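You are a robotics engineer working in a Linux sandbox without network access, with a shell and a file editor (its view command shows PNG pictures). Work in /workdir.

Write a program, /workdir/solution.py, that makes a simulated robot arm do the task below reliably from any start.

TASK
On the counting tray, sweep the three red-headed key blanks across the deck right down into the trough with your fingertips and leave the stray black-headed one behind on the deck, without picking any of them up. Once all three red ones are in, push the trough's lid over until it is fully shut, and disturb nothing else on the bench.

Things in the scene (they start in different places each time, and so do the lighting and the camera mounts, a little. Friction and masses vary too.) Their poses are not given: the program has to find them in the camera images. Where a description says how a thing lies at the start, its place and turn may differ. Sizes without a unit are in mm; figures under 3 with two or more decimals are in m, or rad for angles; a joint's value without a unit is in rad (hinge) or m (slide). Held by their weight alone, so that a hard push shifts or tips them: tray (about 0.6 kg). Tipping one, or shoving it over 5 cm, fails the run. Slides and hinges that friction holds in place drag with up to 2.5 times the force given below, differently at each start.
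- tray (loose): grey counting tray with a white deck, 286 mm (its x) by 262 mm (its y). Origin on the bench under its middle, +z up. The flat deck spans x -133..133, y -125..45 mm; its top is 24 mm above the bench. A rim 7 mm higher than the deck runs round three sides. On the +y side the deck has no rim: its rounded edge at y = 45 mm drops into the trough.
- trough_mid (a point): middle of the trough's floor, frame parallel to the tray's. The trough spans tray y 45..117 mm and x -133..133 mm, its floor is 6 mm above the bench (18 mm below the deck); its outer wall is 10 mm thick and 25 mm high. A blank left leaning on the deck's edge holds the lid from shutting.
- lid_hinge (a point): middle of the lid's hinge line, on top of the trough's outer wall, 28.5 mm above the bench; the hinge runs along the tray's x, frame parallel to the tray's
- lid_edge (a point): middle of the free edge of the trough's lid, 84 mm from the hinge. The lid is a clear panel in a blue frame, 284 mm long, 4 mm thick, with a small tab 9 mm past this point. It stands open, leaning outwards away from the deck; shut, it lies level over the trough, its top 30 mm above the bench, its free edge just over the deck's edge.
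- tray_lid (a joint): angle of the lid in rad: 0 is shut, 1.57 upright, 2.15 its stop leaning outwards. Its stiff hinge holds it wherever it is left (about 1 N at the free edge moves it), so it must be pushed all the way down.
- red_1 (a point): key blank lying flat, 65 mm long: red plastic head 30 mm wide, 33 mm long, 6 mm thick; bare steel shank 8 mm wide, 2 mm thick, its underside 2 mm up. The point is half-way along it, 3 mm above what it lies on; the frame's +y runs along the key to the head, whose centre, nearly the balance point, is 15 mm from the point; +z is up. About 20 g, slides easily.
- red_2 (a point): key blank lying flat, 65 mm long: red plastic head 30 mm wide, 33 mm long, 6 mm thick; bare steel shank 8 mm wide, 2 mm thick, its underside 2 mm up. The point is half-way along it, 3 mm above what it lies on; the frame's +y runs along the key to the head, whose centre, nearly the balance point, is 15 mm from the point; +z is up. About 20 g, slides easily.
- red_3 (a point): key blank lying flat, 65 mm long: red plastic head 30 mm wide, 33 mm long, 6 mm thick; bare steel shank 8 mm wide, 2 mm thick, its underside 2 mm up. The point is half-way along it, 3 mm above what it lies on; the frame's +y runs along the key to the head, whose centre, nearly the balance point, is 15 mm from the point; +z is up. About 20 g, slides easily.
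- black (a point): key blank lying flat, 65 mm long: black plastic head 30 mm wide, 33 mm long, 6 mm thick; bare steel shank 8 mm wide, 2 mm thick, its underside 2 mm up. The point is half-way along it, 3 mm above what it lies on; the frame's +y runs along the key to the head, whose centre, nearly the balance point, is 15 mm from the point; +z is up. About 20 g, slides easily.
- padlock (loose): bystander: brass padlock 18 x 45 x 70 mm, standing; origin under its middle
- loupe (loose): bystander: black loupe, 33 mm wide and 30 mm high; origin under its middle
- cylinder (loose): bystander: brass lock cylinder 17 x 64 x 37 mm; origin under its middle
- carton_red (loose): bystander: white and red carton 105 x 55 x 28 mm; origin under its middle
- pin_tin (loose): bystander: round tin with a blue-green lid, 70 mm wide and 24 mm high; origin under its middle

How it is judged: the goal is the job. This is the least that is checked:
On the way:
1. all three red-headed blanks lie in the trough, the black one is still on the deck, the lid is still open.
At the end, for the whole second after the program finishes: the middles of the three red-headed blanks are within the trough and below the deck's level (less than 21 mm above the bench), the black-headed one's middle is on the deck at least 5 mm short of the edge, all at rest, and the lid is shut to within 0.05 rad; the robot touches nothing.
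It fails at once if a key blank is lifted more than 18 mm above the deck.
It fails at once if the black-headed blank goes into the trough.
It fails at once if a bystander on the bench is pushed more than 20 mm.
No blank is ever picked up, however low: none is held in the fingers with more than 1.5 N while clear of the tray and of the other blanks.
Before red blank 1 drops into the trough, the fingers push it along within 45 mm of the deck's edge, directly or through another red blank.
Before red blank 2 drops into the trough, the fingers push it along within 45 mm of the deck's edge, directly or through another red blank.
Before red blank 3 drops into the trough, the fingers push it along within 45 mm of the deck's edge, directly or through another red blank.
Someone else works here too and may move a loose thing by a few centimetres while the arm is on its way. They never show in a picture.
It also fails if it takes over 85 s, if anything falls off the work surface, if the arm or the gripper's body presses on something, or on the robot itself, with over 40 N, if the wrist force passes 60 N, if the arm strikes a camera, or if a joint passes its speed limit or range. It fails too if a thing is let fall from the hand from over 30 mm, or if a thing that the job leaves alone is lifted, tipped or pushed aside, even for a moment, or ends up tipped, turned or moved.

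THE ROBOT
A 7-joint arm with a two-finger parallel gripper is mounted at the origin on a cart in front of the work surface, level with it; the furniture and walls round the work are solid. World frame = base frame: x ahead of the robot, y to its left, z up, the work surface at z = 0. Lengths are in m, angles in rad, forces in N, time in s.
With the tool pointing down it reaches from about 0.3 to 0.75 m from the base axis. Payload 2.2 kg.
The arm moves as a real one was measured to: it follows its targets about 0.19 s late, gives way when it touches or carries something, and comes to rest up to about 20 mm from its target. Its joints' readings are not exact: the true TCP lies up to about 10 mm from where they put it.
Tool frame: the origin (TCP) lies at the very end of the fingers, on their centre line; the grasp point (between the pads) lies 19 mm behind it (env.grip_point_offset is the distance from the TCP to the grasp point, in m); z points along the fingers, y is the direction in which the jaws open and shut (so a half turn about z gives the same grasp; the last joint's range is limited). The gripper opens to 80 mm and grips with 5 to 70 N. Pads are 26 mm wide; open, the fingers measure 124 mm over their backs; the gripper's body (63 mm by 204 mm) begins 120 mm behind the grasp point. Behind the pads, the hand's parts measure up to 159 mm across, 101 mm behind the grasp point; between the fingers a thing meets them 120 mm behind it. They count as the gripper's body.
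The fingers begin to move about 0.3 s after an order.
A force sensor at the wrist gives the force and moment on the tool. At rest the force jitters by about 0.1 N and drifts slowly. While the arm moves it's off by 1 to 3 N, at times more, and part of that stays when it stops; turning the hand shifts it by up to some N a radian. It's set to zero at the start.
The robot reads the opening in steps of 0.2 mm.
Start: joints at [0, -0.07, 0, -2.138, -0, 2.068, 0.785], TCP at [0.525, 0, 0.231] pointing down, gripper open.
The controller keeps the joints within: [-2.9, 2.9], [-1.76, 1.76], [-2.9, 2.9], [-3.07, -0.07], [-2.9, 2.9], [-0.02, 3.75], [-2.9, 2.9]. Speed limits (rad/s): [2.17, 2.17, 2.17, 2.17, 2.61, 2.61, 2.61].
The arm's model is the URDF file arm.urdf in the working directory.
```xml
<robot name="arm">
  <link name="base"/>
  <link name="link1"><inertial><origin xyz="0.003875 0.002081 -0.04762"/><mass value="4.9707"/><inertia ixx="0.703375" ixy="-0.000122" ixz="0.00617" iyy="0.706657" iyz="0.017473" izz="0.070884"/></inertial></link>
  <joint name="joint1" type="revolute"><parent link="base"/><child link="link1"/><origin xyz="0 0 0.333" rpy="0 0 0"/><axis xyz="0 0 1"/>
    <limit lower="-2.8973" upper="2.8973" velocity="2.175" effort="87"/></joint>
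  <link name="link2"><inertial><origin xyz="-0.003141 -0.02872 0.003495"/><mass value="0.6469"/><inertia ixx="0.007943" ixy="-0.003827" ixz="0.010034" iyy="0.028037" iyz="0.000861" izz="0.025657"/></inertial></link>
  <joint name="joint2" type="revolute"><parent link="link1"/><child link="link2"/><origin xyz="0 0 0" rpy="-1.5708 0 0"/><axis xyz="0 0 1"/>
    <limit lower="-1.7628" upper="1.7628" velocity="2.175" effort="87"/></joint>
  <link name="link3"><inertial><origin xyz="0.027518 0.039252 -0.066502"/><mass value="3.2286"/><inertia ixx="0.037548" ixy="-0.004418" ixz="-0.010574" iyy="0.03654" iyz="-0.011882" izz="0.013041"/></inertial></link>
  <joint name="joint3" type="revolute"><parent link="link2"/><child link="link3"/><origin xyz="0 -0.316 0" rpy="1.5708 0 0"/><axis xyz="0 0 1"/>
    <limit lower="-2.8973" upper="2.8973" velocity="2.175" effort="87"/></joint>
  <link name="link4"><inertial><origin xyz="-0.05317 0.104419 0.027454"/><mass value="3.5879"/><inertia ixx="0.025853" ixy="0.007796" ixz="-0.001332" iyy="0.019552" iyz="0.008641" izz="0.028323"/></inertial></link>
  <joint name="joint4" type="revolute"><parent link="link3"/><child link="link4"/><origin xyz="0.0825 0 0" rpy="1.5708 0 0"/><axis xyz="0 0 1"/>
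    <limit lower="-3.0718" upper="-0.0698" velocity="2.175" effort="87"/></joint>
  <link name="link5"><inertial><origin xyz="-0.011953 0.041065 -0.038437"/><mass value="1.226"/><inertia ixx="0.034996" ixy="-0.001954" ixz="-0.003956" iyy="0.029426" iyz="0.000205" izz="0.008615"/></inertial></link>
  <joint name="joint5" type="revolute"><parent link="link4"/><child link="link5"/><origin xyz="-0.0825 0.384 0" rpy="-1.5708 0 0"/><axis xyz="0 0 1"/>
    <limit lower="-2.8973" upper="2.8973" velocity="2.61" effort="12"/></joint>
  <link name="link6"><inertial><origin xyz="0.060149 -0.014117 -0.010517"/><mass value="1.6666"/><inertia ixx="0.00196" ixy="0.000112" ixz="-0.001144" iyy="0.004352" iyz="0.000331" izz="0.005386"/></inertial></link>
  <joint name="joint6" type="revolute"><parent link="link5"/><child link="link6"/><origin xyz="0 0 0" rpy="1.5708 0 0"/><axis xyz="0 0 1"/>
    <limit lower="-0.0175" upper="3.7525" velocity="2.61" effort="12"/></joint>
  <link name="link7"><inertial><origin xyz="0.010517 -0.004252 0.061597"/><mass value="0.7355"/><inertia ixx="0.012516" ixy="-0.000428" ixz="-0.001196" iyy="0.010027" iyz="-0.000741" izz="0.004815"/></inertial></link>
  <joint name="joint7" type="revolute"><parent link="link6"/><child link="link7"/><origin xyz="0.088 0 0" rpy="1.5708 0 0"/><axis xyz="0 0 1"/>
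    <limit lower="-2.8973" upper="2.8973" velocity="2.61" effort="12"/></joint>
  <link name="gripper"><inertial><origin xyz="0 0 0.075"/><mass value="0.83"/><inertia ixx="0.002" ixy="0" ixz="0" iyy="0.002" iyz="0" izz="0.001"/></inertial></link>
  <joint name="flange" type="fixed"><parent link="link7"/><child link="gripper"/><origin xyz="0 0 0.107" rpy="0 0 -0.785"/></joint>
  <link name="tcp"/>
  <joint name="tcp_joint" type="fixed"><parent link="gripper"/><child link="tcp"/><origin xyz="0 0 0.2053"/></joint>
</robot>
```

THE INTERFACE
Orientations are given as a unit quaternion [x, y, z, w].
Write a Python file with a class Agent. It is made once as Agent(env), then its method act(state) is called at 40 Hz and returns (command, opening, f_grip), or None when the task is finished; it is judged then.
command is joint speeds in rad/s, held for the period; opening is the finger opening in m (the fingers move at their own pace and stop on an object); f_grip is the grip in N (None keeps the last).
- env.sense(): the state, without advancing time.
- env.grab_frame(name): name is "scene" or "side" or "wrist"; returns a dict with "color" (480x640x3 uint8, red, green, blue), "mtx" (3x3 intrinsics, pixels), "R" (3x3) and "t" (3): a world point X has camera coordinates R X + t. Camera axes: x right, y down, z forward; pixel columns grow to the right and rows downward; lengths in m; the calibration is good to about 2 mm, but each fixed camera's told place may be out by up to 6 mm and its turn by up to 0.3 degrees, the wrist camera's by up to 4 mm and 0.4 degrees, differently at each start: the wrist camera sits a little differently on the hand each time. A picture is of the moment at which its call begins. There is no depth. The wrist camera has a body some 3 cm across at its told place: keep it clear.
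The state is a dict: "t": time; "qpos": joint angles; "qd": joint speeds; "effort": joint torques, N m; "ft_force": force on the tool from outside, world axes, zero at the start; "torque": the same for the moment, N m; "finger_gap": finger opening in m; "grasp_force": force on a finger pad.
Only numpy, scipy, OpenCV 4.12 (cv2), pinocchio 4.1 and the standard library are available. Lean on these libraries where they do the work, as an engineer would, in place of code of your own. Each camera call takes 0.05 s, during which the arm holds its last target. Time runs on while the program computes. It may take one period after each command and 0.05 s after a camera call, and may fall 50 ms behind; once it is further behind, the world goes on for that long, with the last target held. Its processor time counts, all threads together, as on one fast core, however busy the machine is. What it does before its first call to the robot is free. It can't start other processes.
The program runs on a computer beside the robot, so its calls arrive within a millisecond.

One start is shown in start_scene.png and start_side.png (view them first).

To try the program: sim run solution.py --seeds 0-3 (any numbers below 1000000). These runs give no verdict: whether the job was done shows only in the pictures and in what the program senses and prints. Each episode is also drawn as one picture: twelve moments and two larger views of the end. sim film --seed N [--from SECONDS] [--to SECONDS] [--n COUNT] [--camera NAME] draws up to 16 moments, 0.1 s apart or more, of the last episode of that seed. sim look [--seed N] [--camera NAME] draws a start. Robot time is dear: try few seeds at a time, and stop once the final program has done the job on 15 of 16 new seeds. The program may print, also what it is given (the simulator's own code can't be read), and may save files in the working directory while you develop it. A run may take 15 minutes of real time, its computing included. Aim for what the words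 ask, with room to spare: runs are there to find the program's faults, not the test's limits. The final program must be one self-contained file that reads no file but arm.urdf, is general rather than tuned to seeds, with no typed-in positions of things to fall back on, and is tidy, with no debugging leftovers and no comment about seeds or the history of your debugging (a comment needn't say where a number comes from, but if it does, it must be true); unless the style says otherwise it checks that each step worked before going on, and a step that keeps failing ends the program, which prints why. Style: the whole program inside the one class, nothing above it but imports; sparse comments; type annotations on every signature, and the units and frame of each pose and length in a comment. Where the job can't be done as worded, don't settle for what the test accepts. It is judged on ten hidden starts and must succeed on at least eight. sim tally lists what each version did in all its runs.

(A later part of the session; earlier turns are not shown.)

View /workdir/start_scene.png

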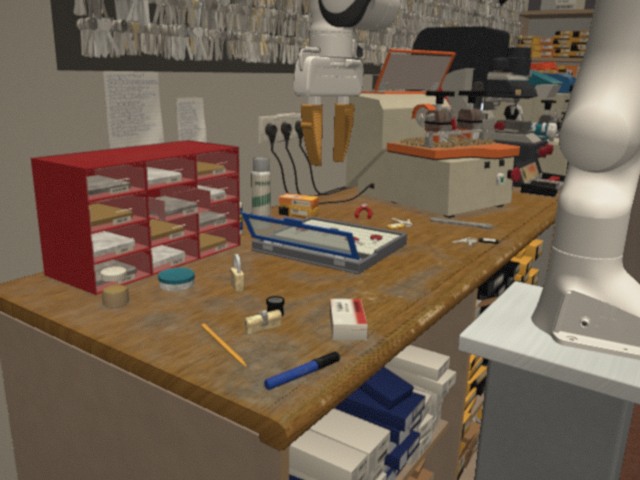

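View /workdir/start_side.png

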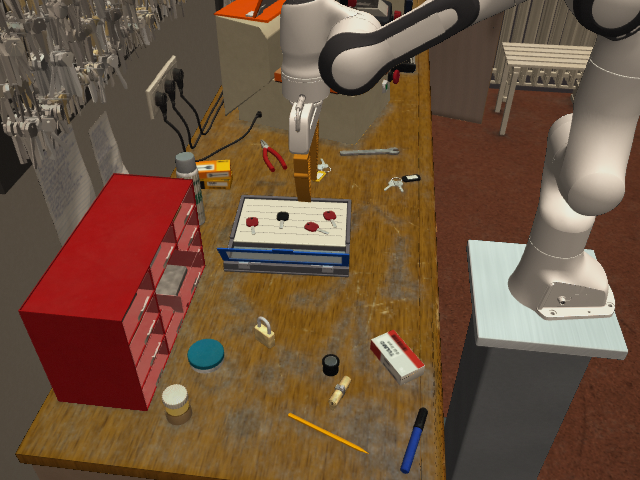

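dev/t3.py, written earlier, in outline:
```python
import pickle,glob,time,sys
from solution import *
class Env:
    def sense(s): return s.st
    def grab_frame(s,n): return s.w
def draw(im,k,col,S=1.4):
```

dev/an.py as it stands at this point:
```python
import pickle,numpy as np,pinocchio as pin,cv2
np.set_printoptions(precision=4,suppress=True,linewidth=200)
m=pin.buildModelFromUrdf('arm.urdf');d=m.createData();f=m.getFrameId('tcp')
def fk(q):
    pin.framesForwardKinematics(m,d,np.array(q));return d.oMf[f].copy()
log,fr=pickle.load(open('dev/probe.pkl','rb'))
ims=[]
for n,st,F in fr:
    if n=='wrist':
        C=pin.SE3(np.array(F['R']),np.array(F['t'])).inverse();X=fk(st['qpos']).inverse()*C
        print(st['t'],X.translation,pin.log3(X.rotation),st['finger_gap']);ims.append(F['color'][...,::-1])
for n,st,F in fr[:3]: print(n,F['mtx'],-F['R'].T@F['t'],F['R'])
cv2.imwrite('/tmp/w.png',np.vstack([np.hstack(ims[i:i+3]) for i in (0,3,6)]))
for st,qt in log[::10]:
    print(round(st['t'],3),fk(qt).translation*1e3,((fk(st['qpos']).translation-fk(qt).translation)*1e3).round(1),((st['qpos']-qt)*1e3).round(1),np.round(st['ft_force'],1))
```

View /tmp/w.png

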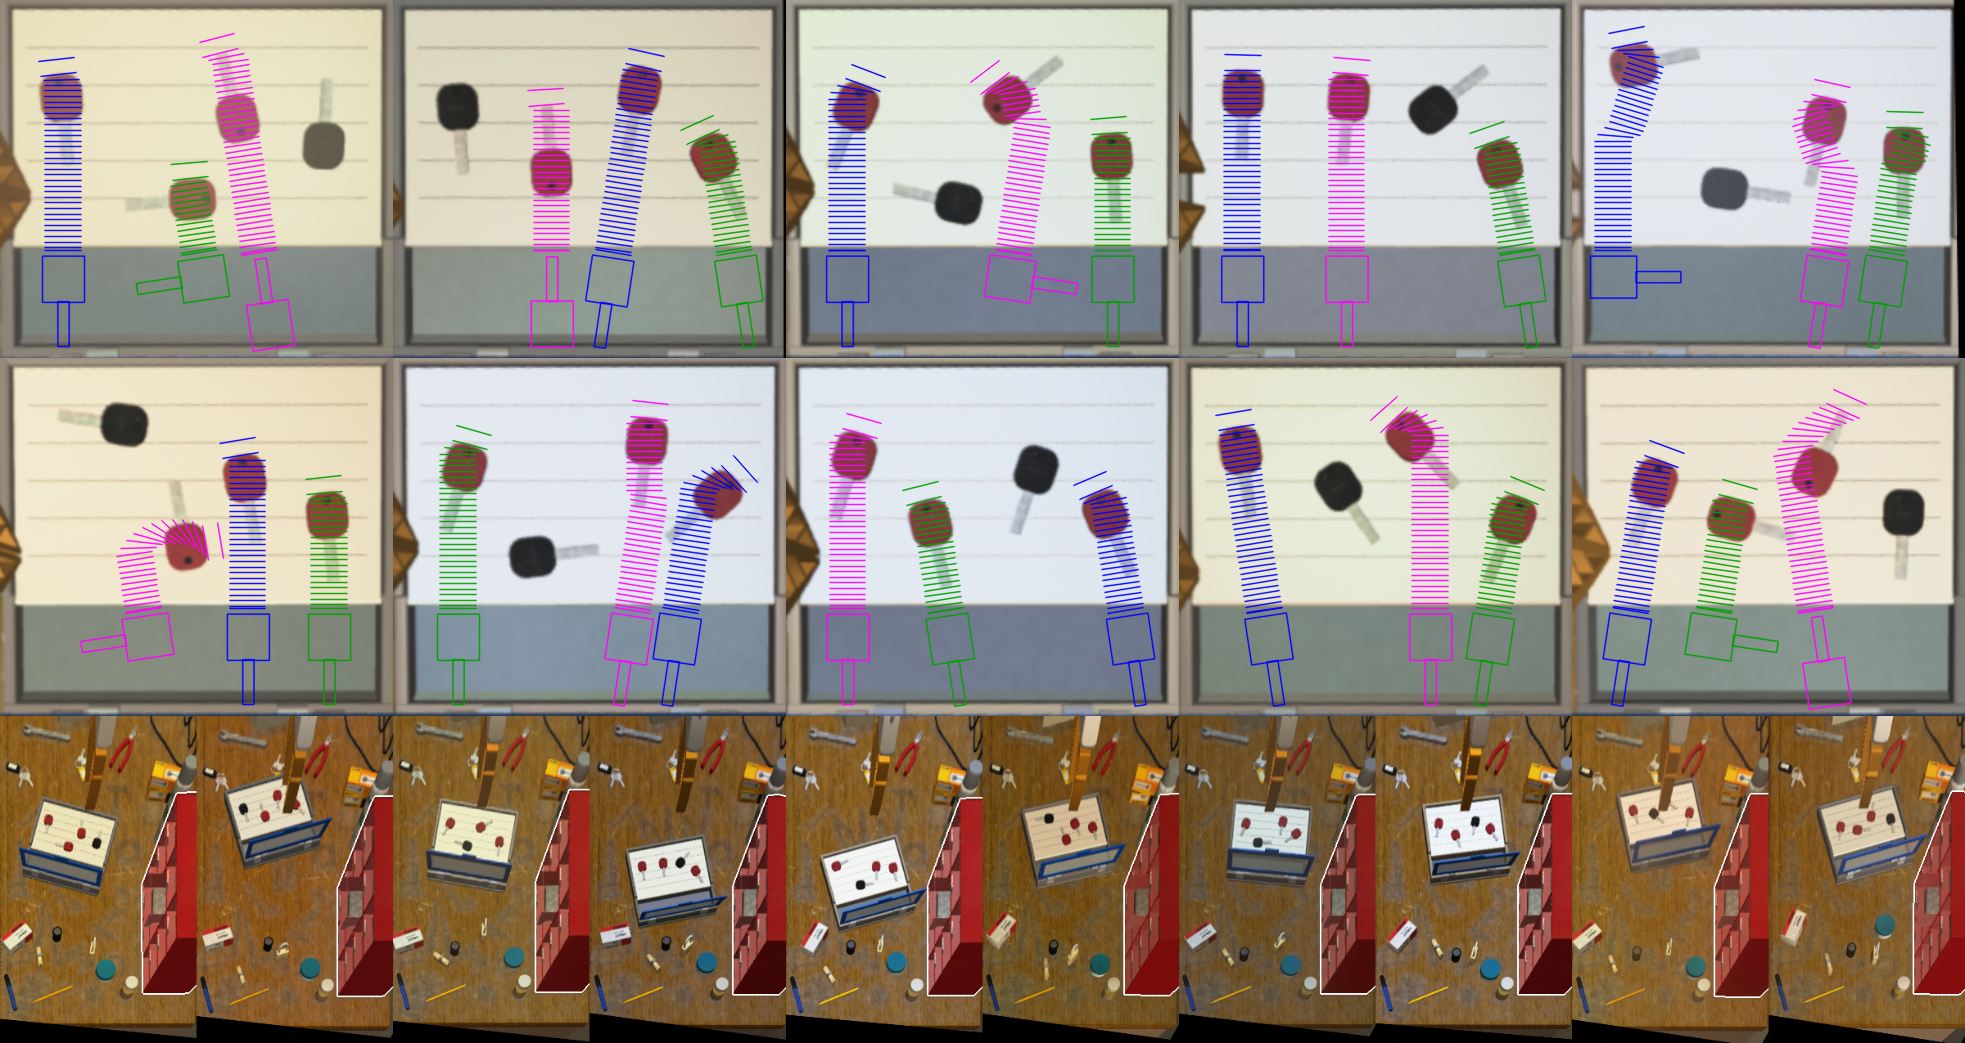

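```bash
cd /workdir; cat > dev/tail.py <<'E'

import pickle, os
np.set_printoptions(precision=1, suppress=True, linewidth=200)
Base = Agent
class Agent(Base):
    def __init__(s, env):
        s.log=[]; s.rec=[]; s.n=len(os.listdir('dev/rec')); s.tag=''
        super().__init__(env)
    def act(s, st):
        r = super().act(st)
        s.log.append((st['t'], s.tag, s.pose.copy(), np.array(st['qpos']), s.q_plan[4], np.array(st['ft_force'])))
        if r is None: pickle.dump((s.log, s.rec), open(f'dev/rec/{s.n:03d}.pkl','wb')); print('rec', s.n)
        return r
    def find_blanks(s, f):
        r = super().find_blanks(f); s.rec.append(['b', s.state['t'], f, s.tray.copy(), r, None]); return r
    def tray_in_place(s, f):
        b=s.tray; r = super().tray_in_place(f); print(f"  close: dtray {(s.tray-b)*1e3}")
        if not r or s.tag=='lid': s.rec.append(['t', s.state['t'], f, s.tray.copy(), None, None])
        return r
    def lid_covers_trough(s, f):
        r = super().lid_covers_trough(f); s.rec.append(['l', s.state['t'], f, s.tray.copy(), None, None]); return r
    def shut_lid(s):
        s.tag='lid'; print(f"{s.state['t']:.1f} lid tray {s.tray*1e3}"); return (yield from super().shut_lid())
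    def stroke(s, target, path, black):
        s.rec[-1][5]=path
        print(f"{s.state['t']:.1f} stroke {target*[1e3,1e3,57.3]} head {path[[0,-1],2]*57.3} tray {s.tray*1e3} black {black*[1e3,1e3,57.3]}")
        return (yield from super().stroke(target, path, black))
    def press(s, lo, f):
        r = yield from super().press(lo, f); print(f"  felt {r and round(r*1e3,1)} vis {s.tray[2]*1e3+24:.1f}"); return r
    def follow(s, *a):
        n=len(s.log); yield from super().follow(*a)
        L=s.log[n:]; e=np.array([s.fk(l[3]).translation-s.fk(l[4]).translation for l in L])*1e3; F=np.array([l[5] for l in L]); F-=F[0]
        print(f"  follow err {e.min(0)} {e.max(0)} F {F.min(0)} {F.max(0)}")
E
mkdir -p dev/rec; cat > dev/go.sh <<'E'
cd /workdir; cat solution.py dev/tail.py > dev/dbg.py; sim run dev/dbg.py --seeds $1
E
cat > dev/show.py <<'E'
import sys;sys.path.insert(0,'dev')
from t3 import *
rows=[];S=1.0
for n in sys.argv[1:]:
    log,rec=pickle.load(open(f'dev/rec/{int(n):03d}.pkl','rb'));A=Agent.__new__(Agent);out=[]
    for k,t,F,tray,r,path in rec:
        if len(sys.argv)>3 and k=='b' and F['tool'].translation[2]<.2: continue
        A.tray=tray;im=A.tray_view(F,F['color'],.028)[...,::-1].copy()
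        if r:
            for b in list(r[0])+list(r[1]): draw(im,b,(0,200,0),S)
        if path is not None: drawpath(im,path[::3],(255,0,0),S)
        cv2.putText(im,f'{n} {t:.0f}s',(8,22),0,.5,(0,0,255),1);out.append(im)
    while len(out)%7: out.append(im*0)
    rows+=[np.hstack(out[i:i+7]) for i in range(0,len(out),7)]
cv2.imwrite('/tmp/w.png',np.vstack(rows))
E
bash dev/go.sh 1; python3 dev/show.py 0
```

View /tmp/w.png

```text
seed 1: ran (71.03 s, 3.33 s of it while the program computed)
  peaks (forces smoothed over 0.04 s; joint_speed as a share of its limit): {'wrist_N': 4.43, 'joint_speed': 0.38}
  printed:
    1.2 stroke [ -2.6  11.8 175.1] head [-5.  -8.6] tray [ 495.1 -111.     3.6  280.2] black [ 91.  -26.3 -87.9]
      close: dtray [-1.8  7.4 -0.1  3.3]
      felt 25.8 vis 27.5
      follow err [-1.  -0.6 -0.9] [0.5 0.7 0. ] F [-1.  -1.5 -1.9] [0.5 0.7 0.4]
    9.8 stroke [-96.4 -60.9  83.6] head [-6.4  0. ] tray [ 494.9 -111.2    3.6  279.3] black [ 91.  -26.4 -87.8]
    The tray has moved: looking again.
      close: dtray [0. 0. 0. 0.]
    13.6 stroke [-96.5 -61.   83.8] head [-6.2  0. ] tray [ 494.6 -111.3    3.2  279.3] black [ 91.  -26.4 -87.9]
    The tray has moved: looking again.
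      close: dtray [0. 0. 0. 0.]
    17.3 stroke [-96.5 -61.   83.7] head [-6.3  0. ] tray [ 494.6 -111.2    3.3  279.3] black [ 91.  -26.5 -88.1]
    The tray has moved: looking again.
      close: dtray [0. 0. 0. 0.]
    21.1 stroke [-96.5 -61.   83.7] head [-6.3  0. ] tray [ 494.7 -111.2    3.3  279.2] black [ 91.  -26.4 -88. ]
    The tray has moved: looking again.
      close: dtray [0. 0. 0. 0.]
    24.8 stroke [-96.6 -61.   83.6] head [-6.4  0. ] tray [ 494.7 -111.3    3.2  279.3] black [ 91.  -26.4 -88. ]
    The tray has moved: looking again.
      close: dtray [0. 0. 0. 0.]
    28.5 stroke [-96.6 -60.9  83.6] head [-6.4  0. ] tray [ 494.7 -111.3    3.1  279.4] black [ 91.  -26.5 -88. ]
    The tray has moved: looking again.
      close: dtray [0. 0. 0. 0.]
    32.2 stroke [-96.6 -60.9  83.7] head [-6.3  0. ] tray [ 494.7 -111.3    3.1  279.4] black [ 91.  -26.4 -88. ]
    The tray has moved: looking again.
      close: dtray [0. 0. 0. 0.]
    36.0 stroke [-96.6 -60.9  83.6] head [-6.4  0. ] tray [ 494.7 -111.3    3.2  279.2] black [ 91.  -26.4 -88. ]
    The tray has moved: looking again.
      close: dtray [0. 0. 0. 0.]
    39.7 stroke [-96.6 -61.   83.8] head [-6.2  0. ] tray [ 494.7 -111.3    3.1  279.2] black [ 91.  -26.4 -87.9]
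    The tray has moved: looking again.
      close: dtray [0. 0. 0. 0.]
    43.4 stroke [-96.7 -60.9  83.6] head [-6.4  0. ] tray [ 494.7 -111.3    3.1  279.4] black [ 90.9 -26.4 -87.9]
    The tray has moved: looking again.
      close: dtray [0. 0. 0. 0.]
    47.2 stroke [-96.5 -61.   83.7] head [-6.3  0. ] tray [ 494.7 -111.3    3.2  279.2] black [ 91.  -26.5 -88. ]
    The tray has moved: looking again.
      close: dtray [0. 0. 0. 0.]
    50.9 stroke [-96.6 -60.9  83.5] head [-6.5  0. ] tray [ 494.7 -111.3    3.2  279.3] black [ 90.9 -26.4 -87.9]
    The tray has moved: looking again.
      close: dtray [0. 0. 0. 0.]
    54.6 stroke [-96.6 -60.9  83.6] head [-6.4  0. ] tray [ 494.7 -111.3    3.2  279.4] black [ 91.  -26.4 -88. ]
    The tray has moved: looking again.
      close: dtray [0. 0. 0. 0.]
    58.3 stroke [-96.5 -61.   83.7] head [-6.3  0. ] tray [ 494.7 -111.3    3.2  279.2] black [ 91.  -26.4 -88. ]
    The tray has moved: looking again.
      close: dtray [0. 0. 0. 0.]
    62.0 stroke [-96.6 -61.   83.6] head [-6.4  0. ] tray [ 494.7 -111.3    3.1  279.4] black [ 91.  -26.5 -88.1]
    The tray has moved: looking again.
      close: dtray [0. 0. 0. 0.]
    65.7 stroke [-96.5 -60.9  83.8] head [-6.2  0. ] tray [ 494.7 -111.3    3.2  279.3] black [ 91.  -26.4 -88. ]
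    The tray has moved: looking again.
      close: dtray [0. 0. 0. 0.]
    Giving up: the red blanks are not all in the trough and the time is nearly up
    rec 0
seed 1 drawn, picture: /workdir/pics/film_12_1.png
1 run
```

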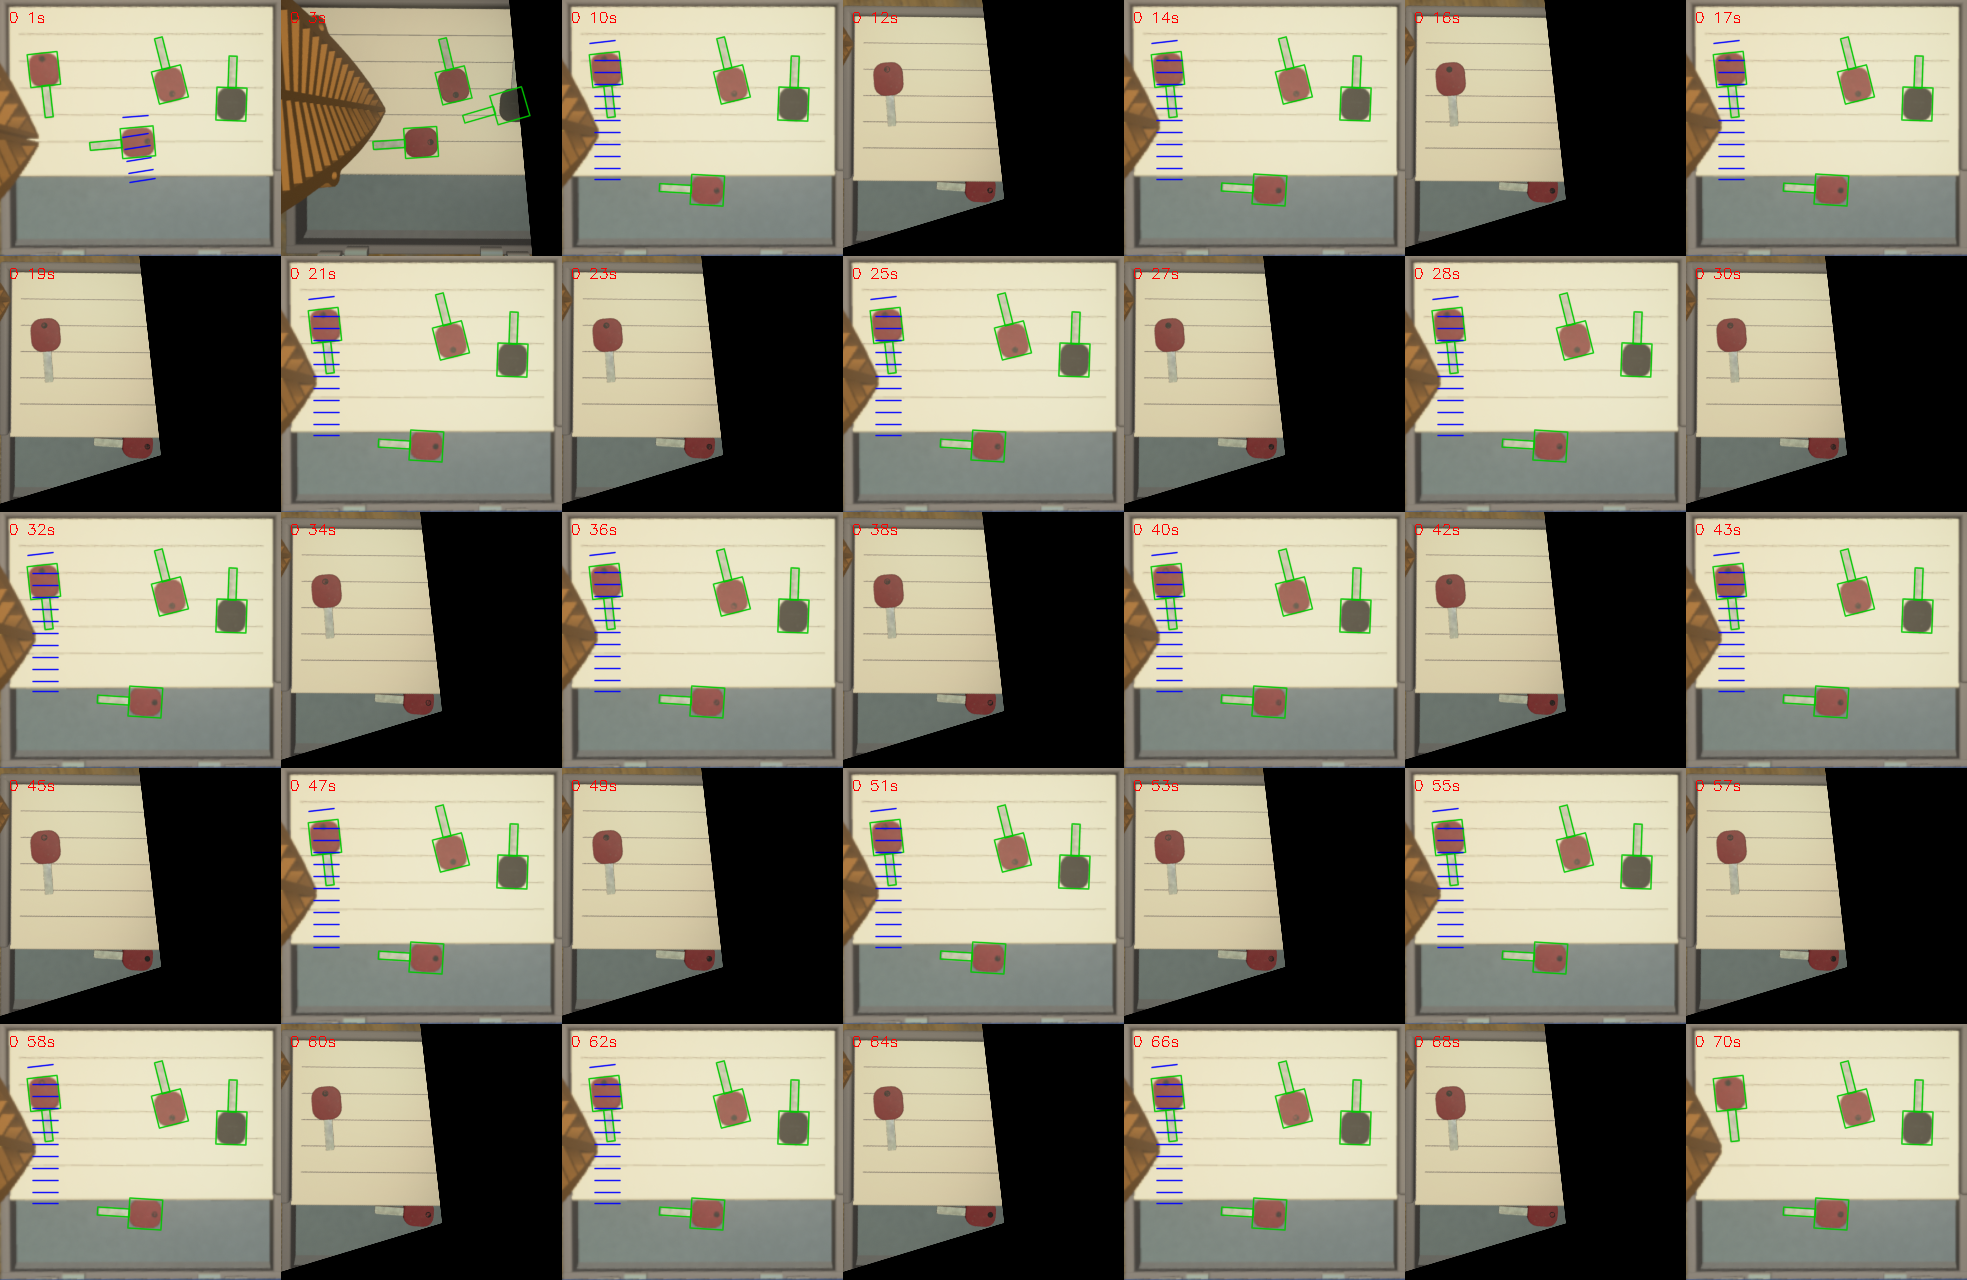

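```bash
cd /workdir; cat > dev/t4.py <<'E'
import sys;sys.path.insert(0,'dev')
from t3 import *
import inspect,textwrap,solution
src=textwrap.dedent(inspect.getsource(Agent.fit_deck)).split('    camera = ')[0]+'''
    px=self.project(frame,np.c_[found,np.full(len(found),deck_z)])[good]
    rays=np.c_[px,np.ones(len(px))]@np.linalg.inv(frame['mtx']).T@frame['R'];C=-frame['R'].T@frame['t']
    def g(c):
        R=pin.rpy.rpyToMatrix(c[3],c[4],0)@pin.rpy.rpyToMatrix(0,0,tray[3]+c[5]);o=(C-np.r_[tray[:2],deck_z]-c[:3])@R;r=rays@R
        P=o-r*(o[2]/r[:,2:]);return ((P[:,:2]-points[good])*normals[good]).sum(1)
    f=optimize.least_squares(g,np.zeros(6),loss='soft_l1',f_scale=.0003)
    return f.x*[1e3,1e3,1e3,57.3,57.3,57.3],np.median(abs(f.fun))*1e3
'''
exec(src)
for f in sorted(glob.glob('dev/ov_*')):
    s,tray,w,st=pickle.load(open(f,'rb'));E=Env();E.st=st;E.w=w;A=Agent(E)
    t0=A.find_tray(s);F=A.wrist_frame();A.tray=A.find_tray(F);A.fit_deck(F,True);A.fit_deck(F,True)
    print(((t0-A.tray)*1e3).round(1),fit_deck(A,F,1))
log,rec=pickle.load(open('dev/rec/000.pkl','rb'))
for k,t,F,tray,r,path in rec[:5]:
    A.tray=tray;A.fit_deck(F,False);A.fit_deck(F,False);print(t,A.tray,fit_deck(A,F,1))
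E
python3 dev/t4.py
```

```text
[ -0.3  10.9  -3.6 -11.2] (array([ 0.5938,  0.3491, -2.8867, -1.7474, -0.1068, -0.1388]), np.float64(0.10985206050020957))
[-2.1 30.7 -6.5 -0.5] (array([-0.464 ,  0.06  , -1.6545, -0.7098, -0.0485,  0.0424]), np.float64(0.05229702712001433))
[-1.5  8.8 -5.8 -8. ] (array([ 0.6109,  0.3229, -3.3858, -2.0571, -0.1536, -0.1373]), np.float64(0.16553774120611764))
[-3.3 14.5 -6.7 -0.4] (array([ 0.0299,  0.2012, -2.8631, -2.0212, -0.2539, -0.0375]), np.float64(0.15415542850616415))
[-9.8 18.4 -8.7 -2.2] (array([-0.7997,  0.2104, -2.0688, -1.0576, -0.2988,  0.1264]), np.float64(0.08933041928698218))
[ 0.6 21.4 -9.4  0.6] (array([ 0.7066,  0.0851, -4.8683, -3.0699,  0.4465, -0.1632]), np.float64(0.21403006163729643))
[ -4.2  13.5  -4.  -13.8] (array([ 0.2623,  0.2592, -3.5398, -2.2479, -0.6339, -0.0865]), np.float64(0.20024738830060063))
[-3.8 22.7 -4.2 -7.4] (array([ 0.429 ,  0.1368, -4.0071, -2.5349,  0.0205, -0.1089]), np.float64(0.16163938687219215))
[  1.1  25.2  -2.  -12.6] (array([ 0.1906,  0.0823, -2.3074, -1.4555,  0.1669, -0.0668]), np.float64(0.07829745903142893))
[15.3 17.3 -5.7 -3. ] (array([ 0.5546, -0.0707, -5.6812, -3.1718,  0.3632, -0.1244]), np.float64(0.19561261582028144))
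1.2 [ 0.4951 -0.111   0.0036  0.2802] (array([ 0.5043,  0.3002, -3.2675, -1.8144, -0.2767, -0.124 ]), np.float64(0.0946770823028742))
3.1167 [ 0.4933 -0.1034  0.0024  0.2894] (array([ 1.1244, -1.9925,  5.5348,  4.0736,  1.4959,  0.027 ]), np.float64(0.04599998645509612))
9.8417 [ 0.4949 -0.1112  0.0036  0.2793] (array([ 0.4967,  0.2978, -3.2791, -1.8489, -0.2554, -0.1017]), np.float64(0.09615611820045639))
11.8333 [ 0.4929 -0.1007 -0.      0.2871] (array([-0.201 ,  0.7114, -0.9685, -1.0068,  0.1292,  0.2364]), np.float64(0.029589790369717595))
13.6083 [ 0.4946 -0.1113  0.0032  0.2793] (array([ 0.3644,  0.292 , -2.6278, -1.5544, -0.226 , -0.0763]), np.float64(0.06731074321142394))
```

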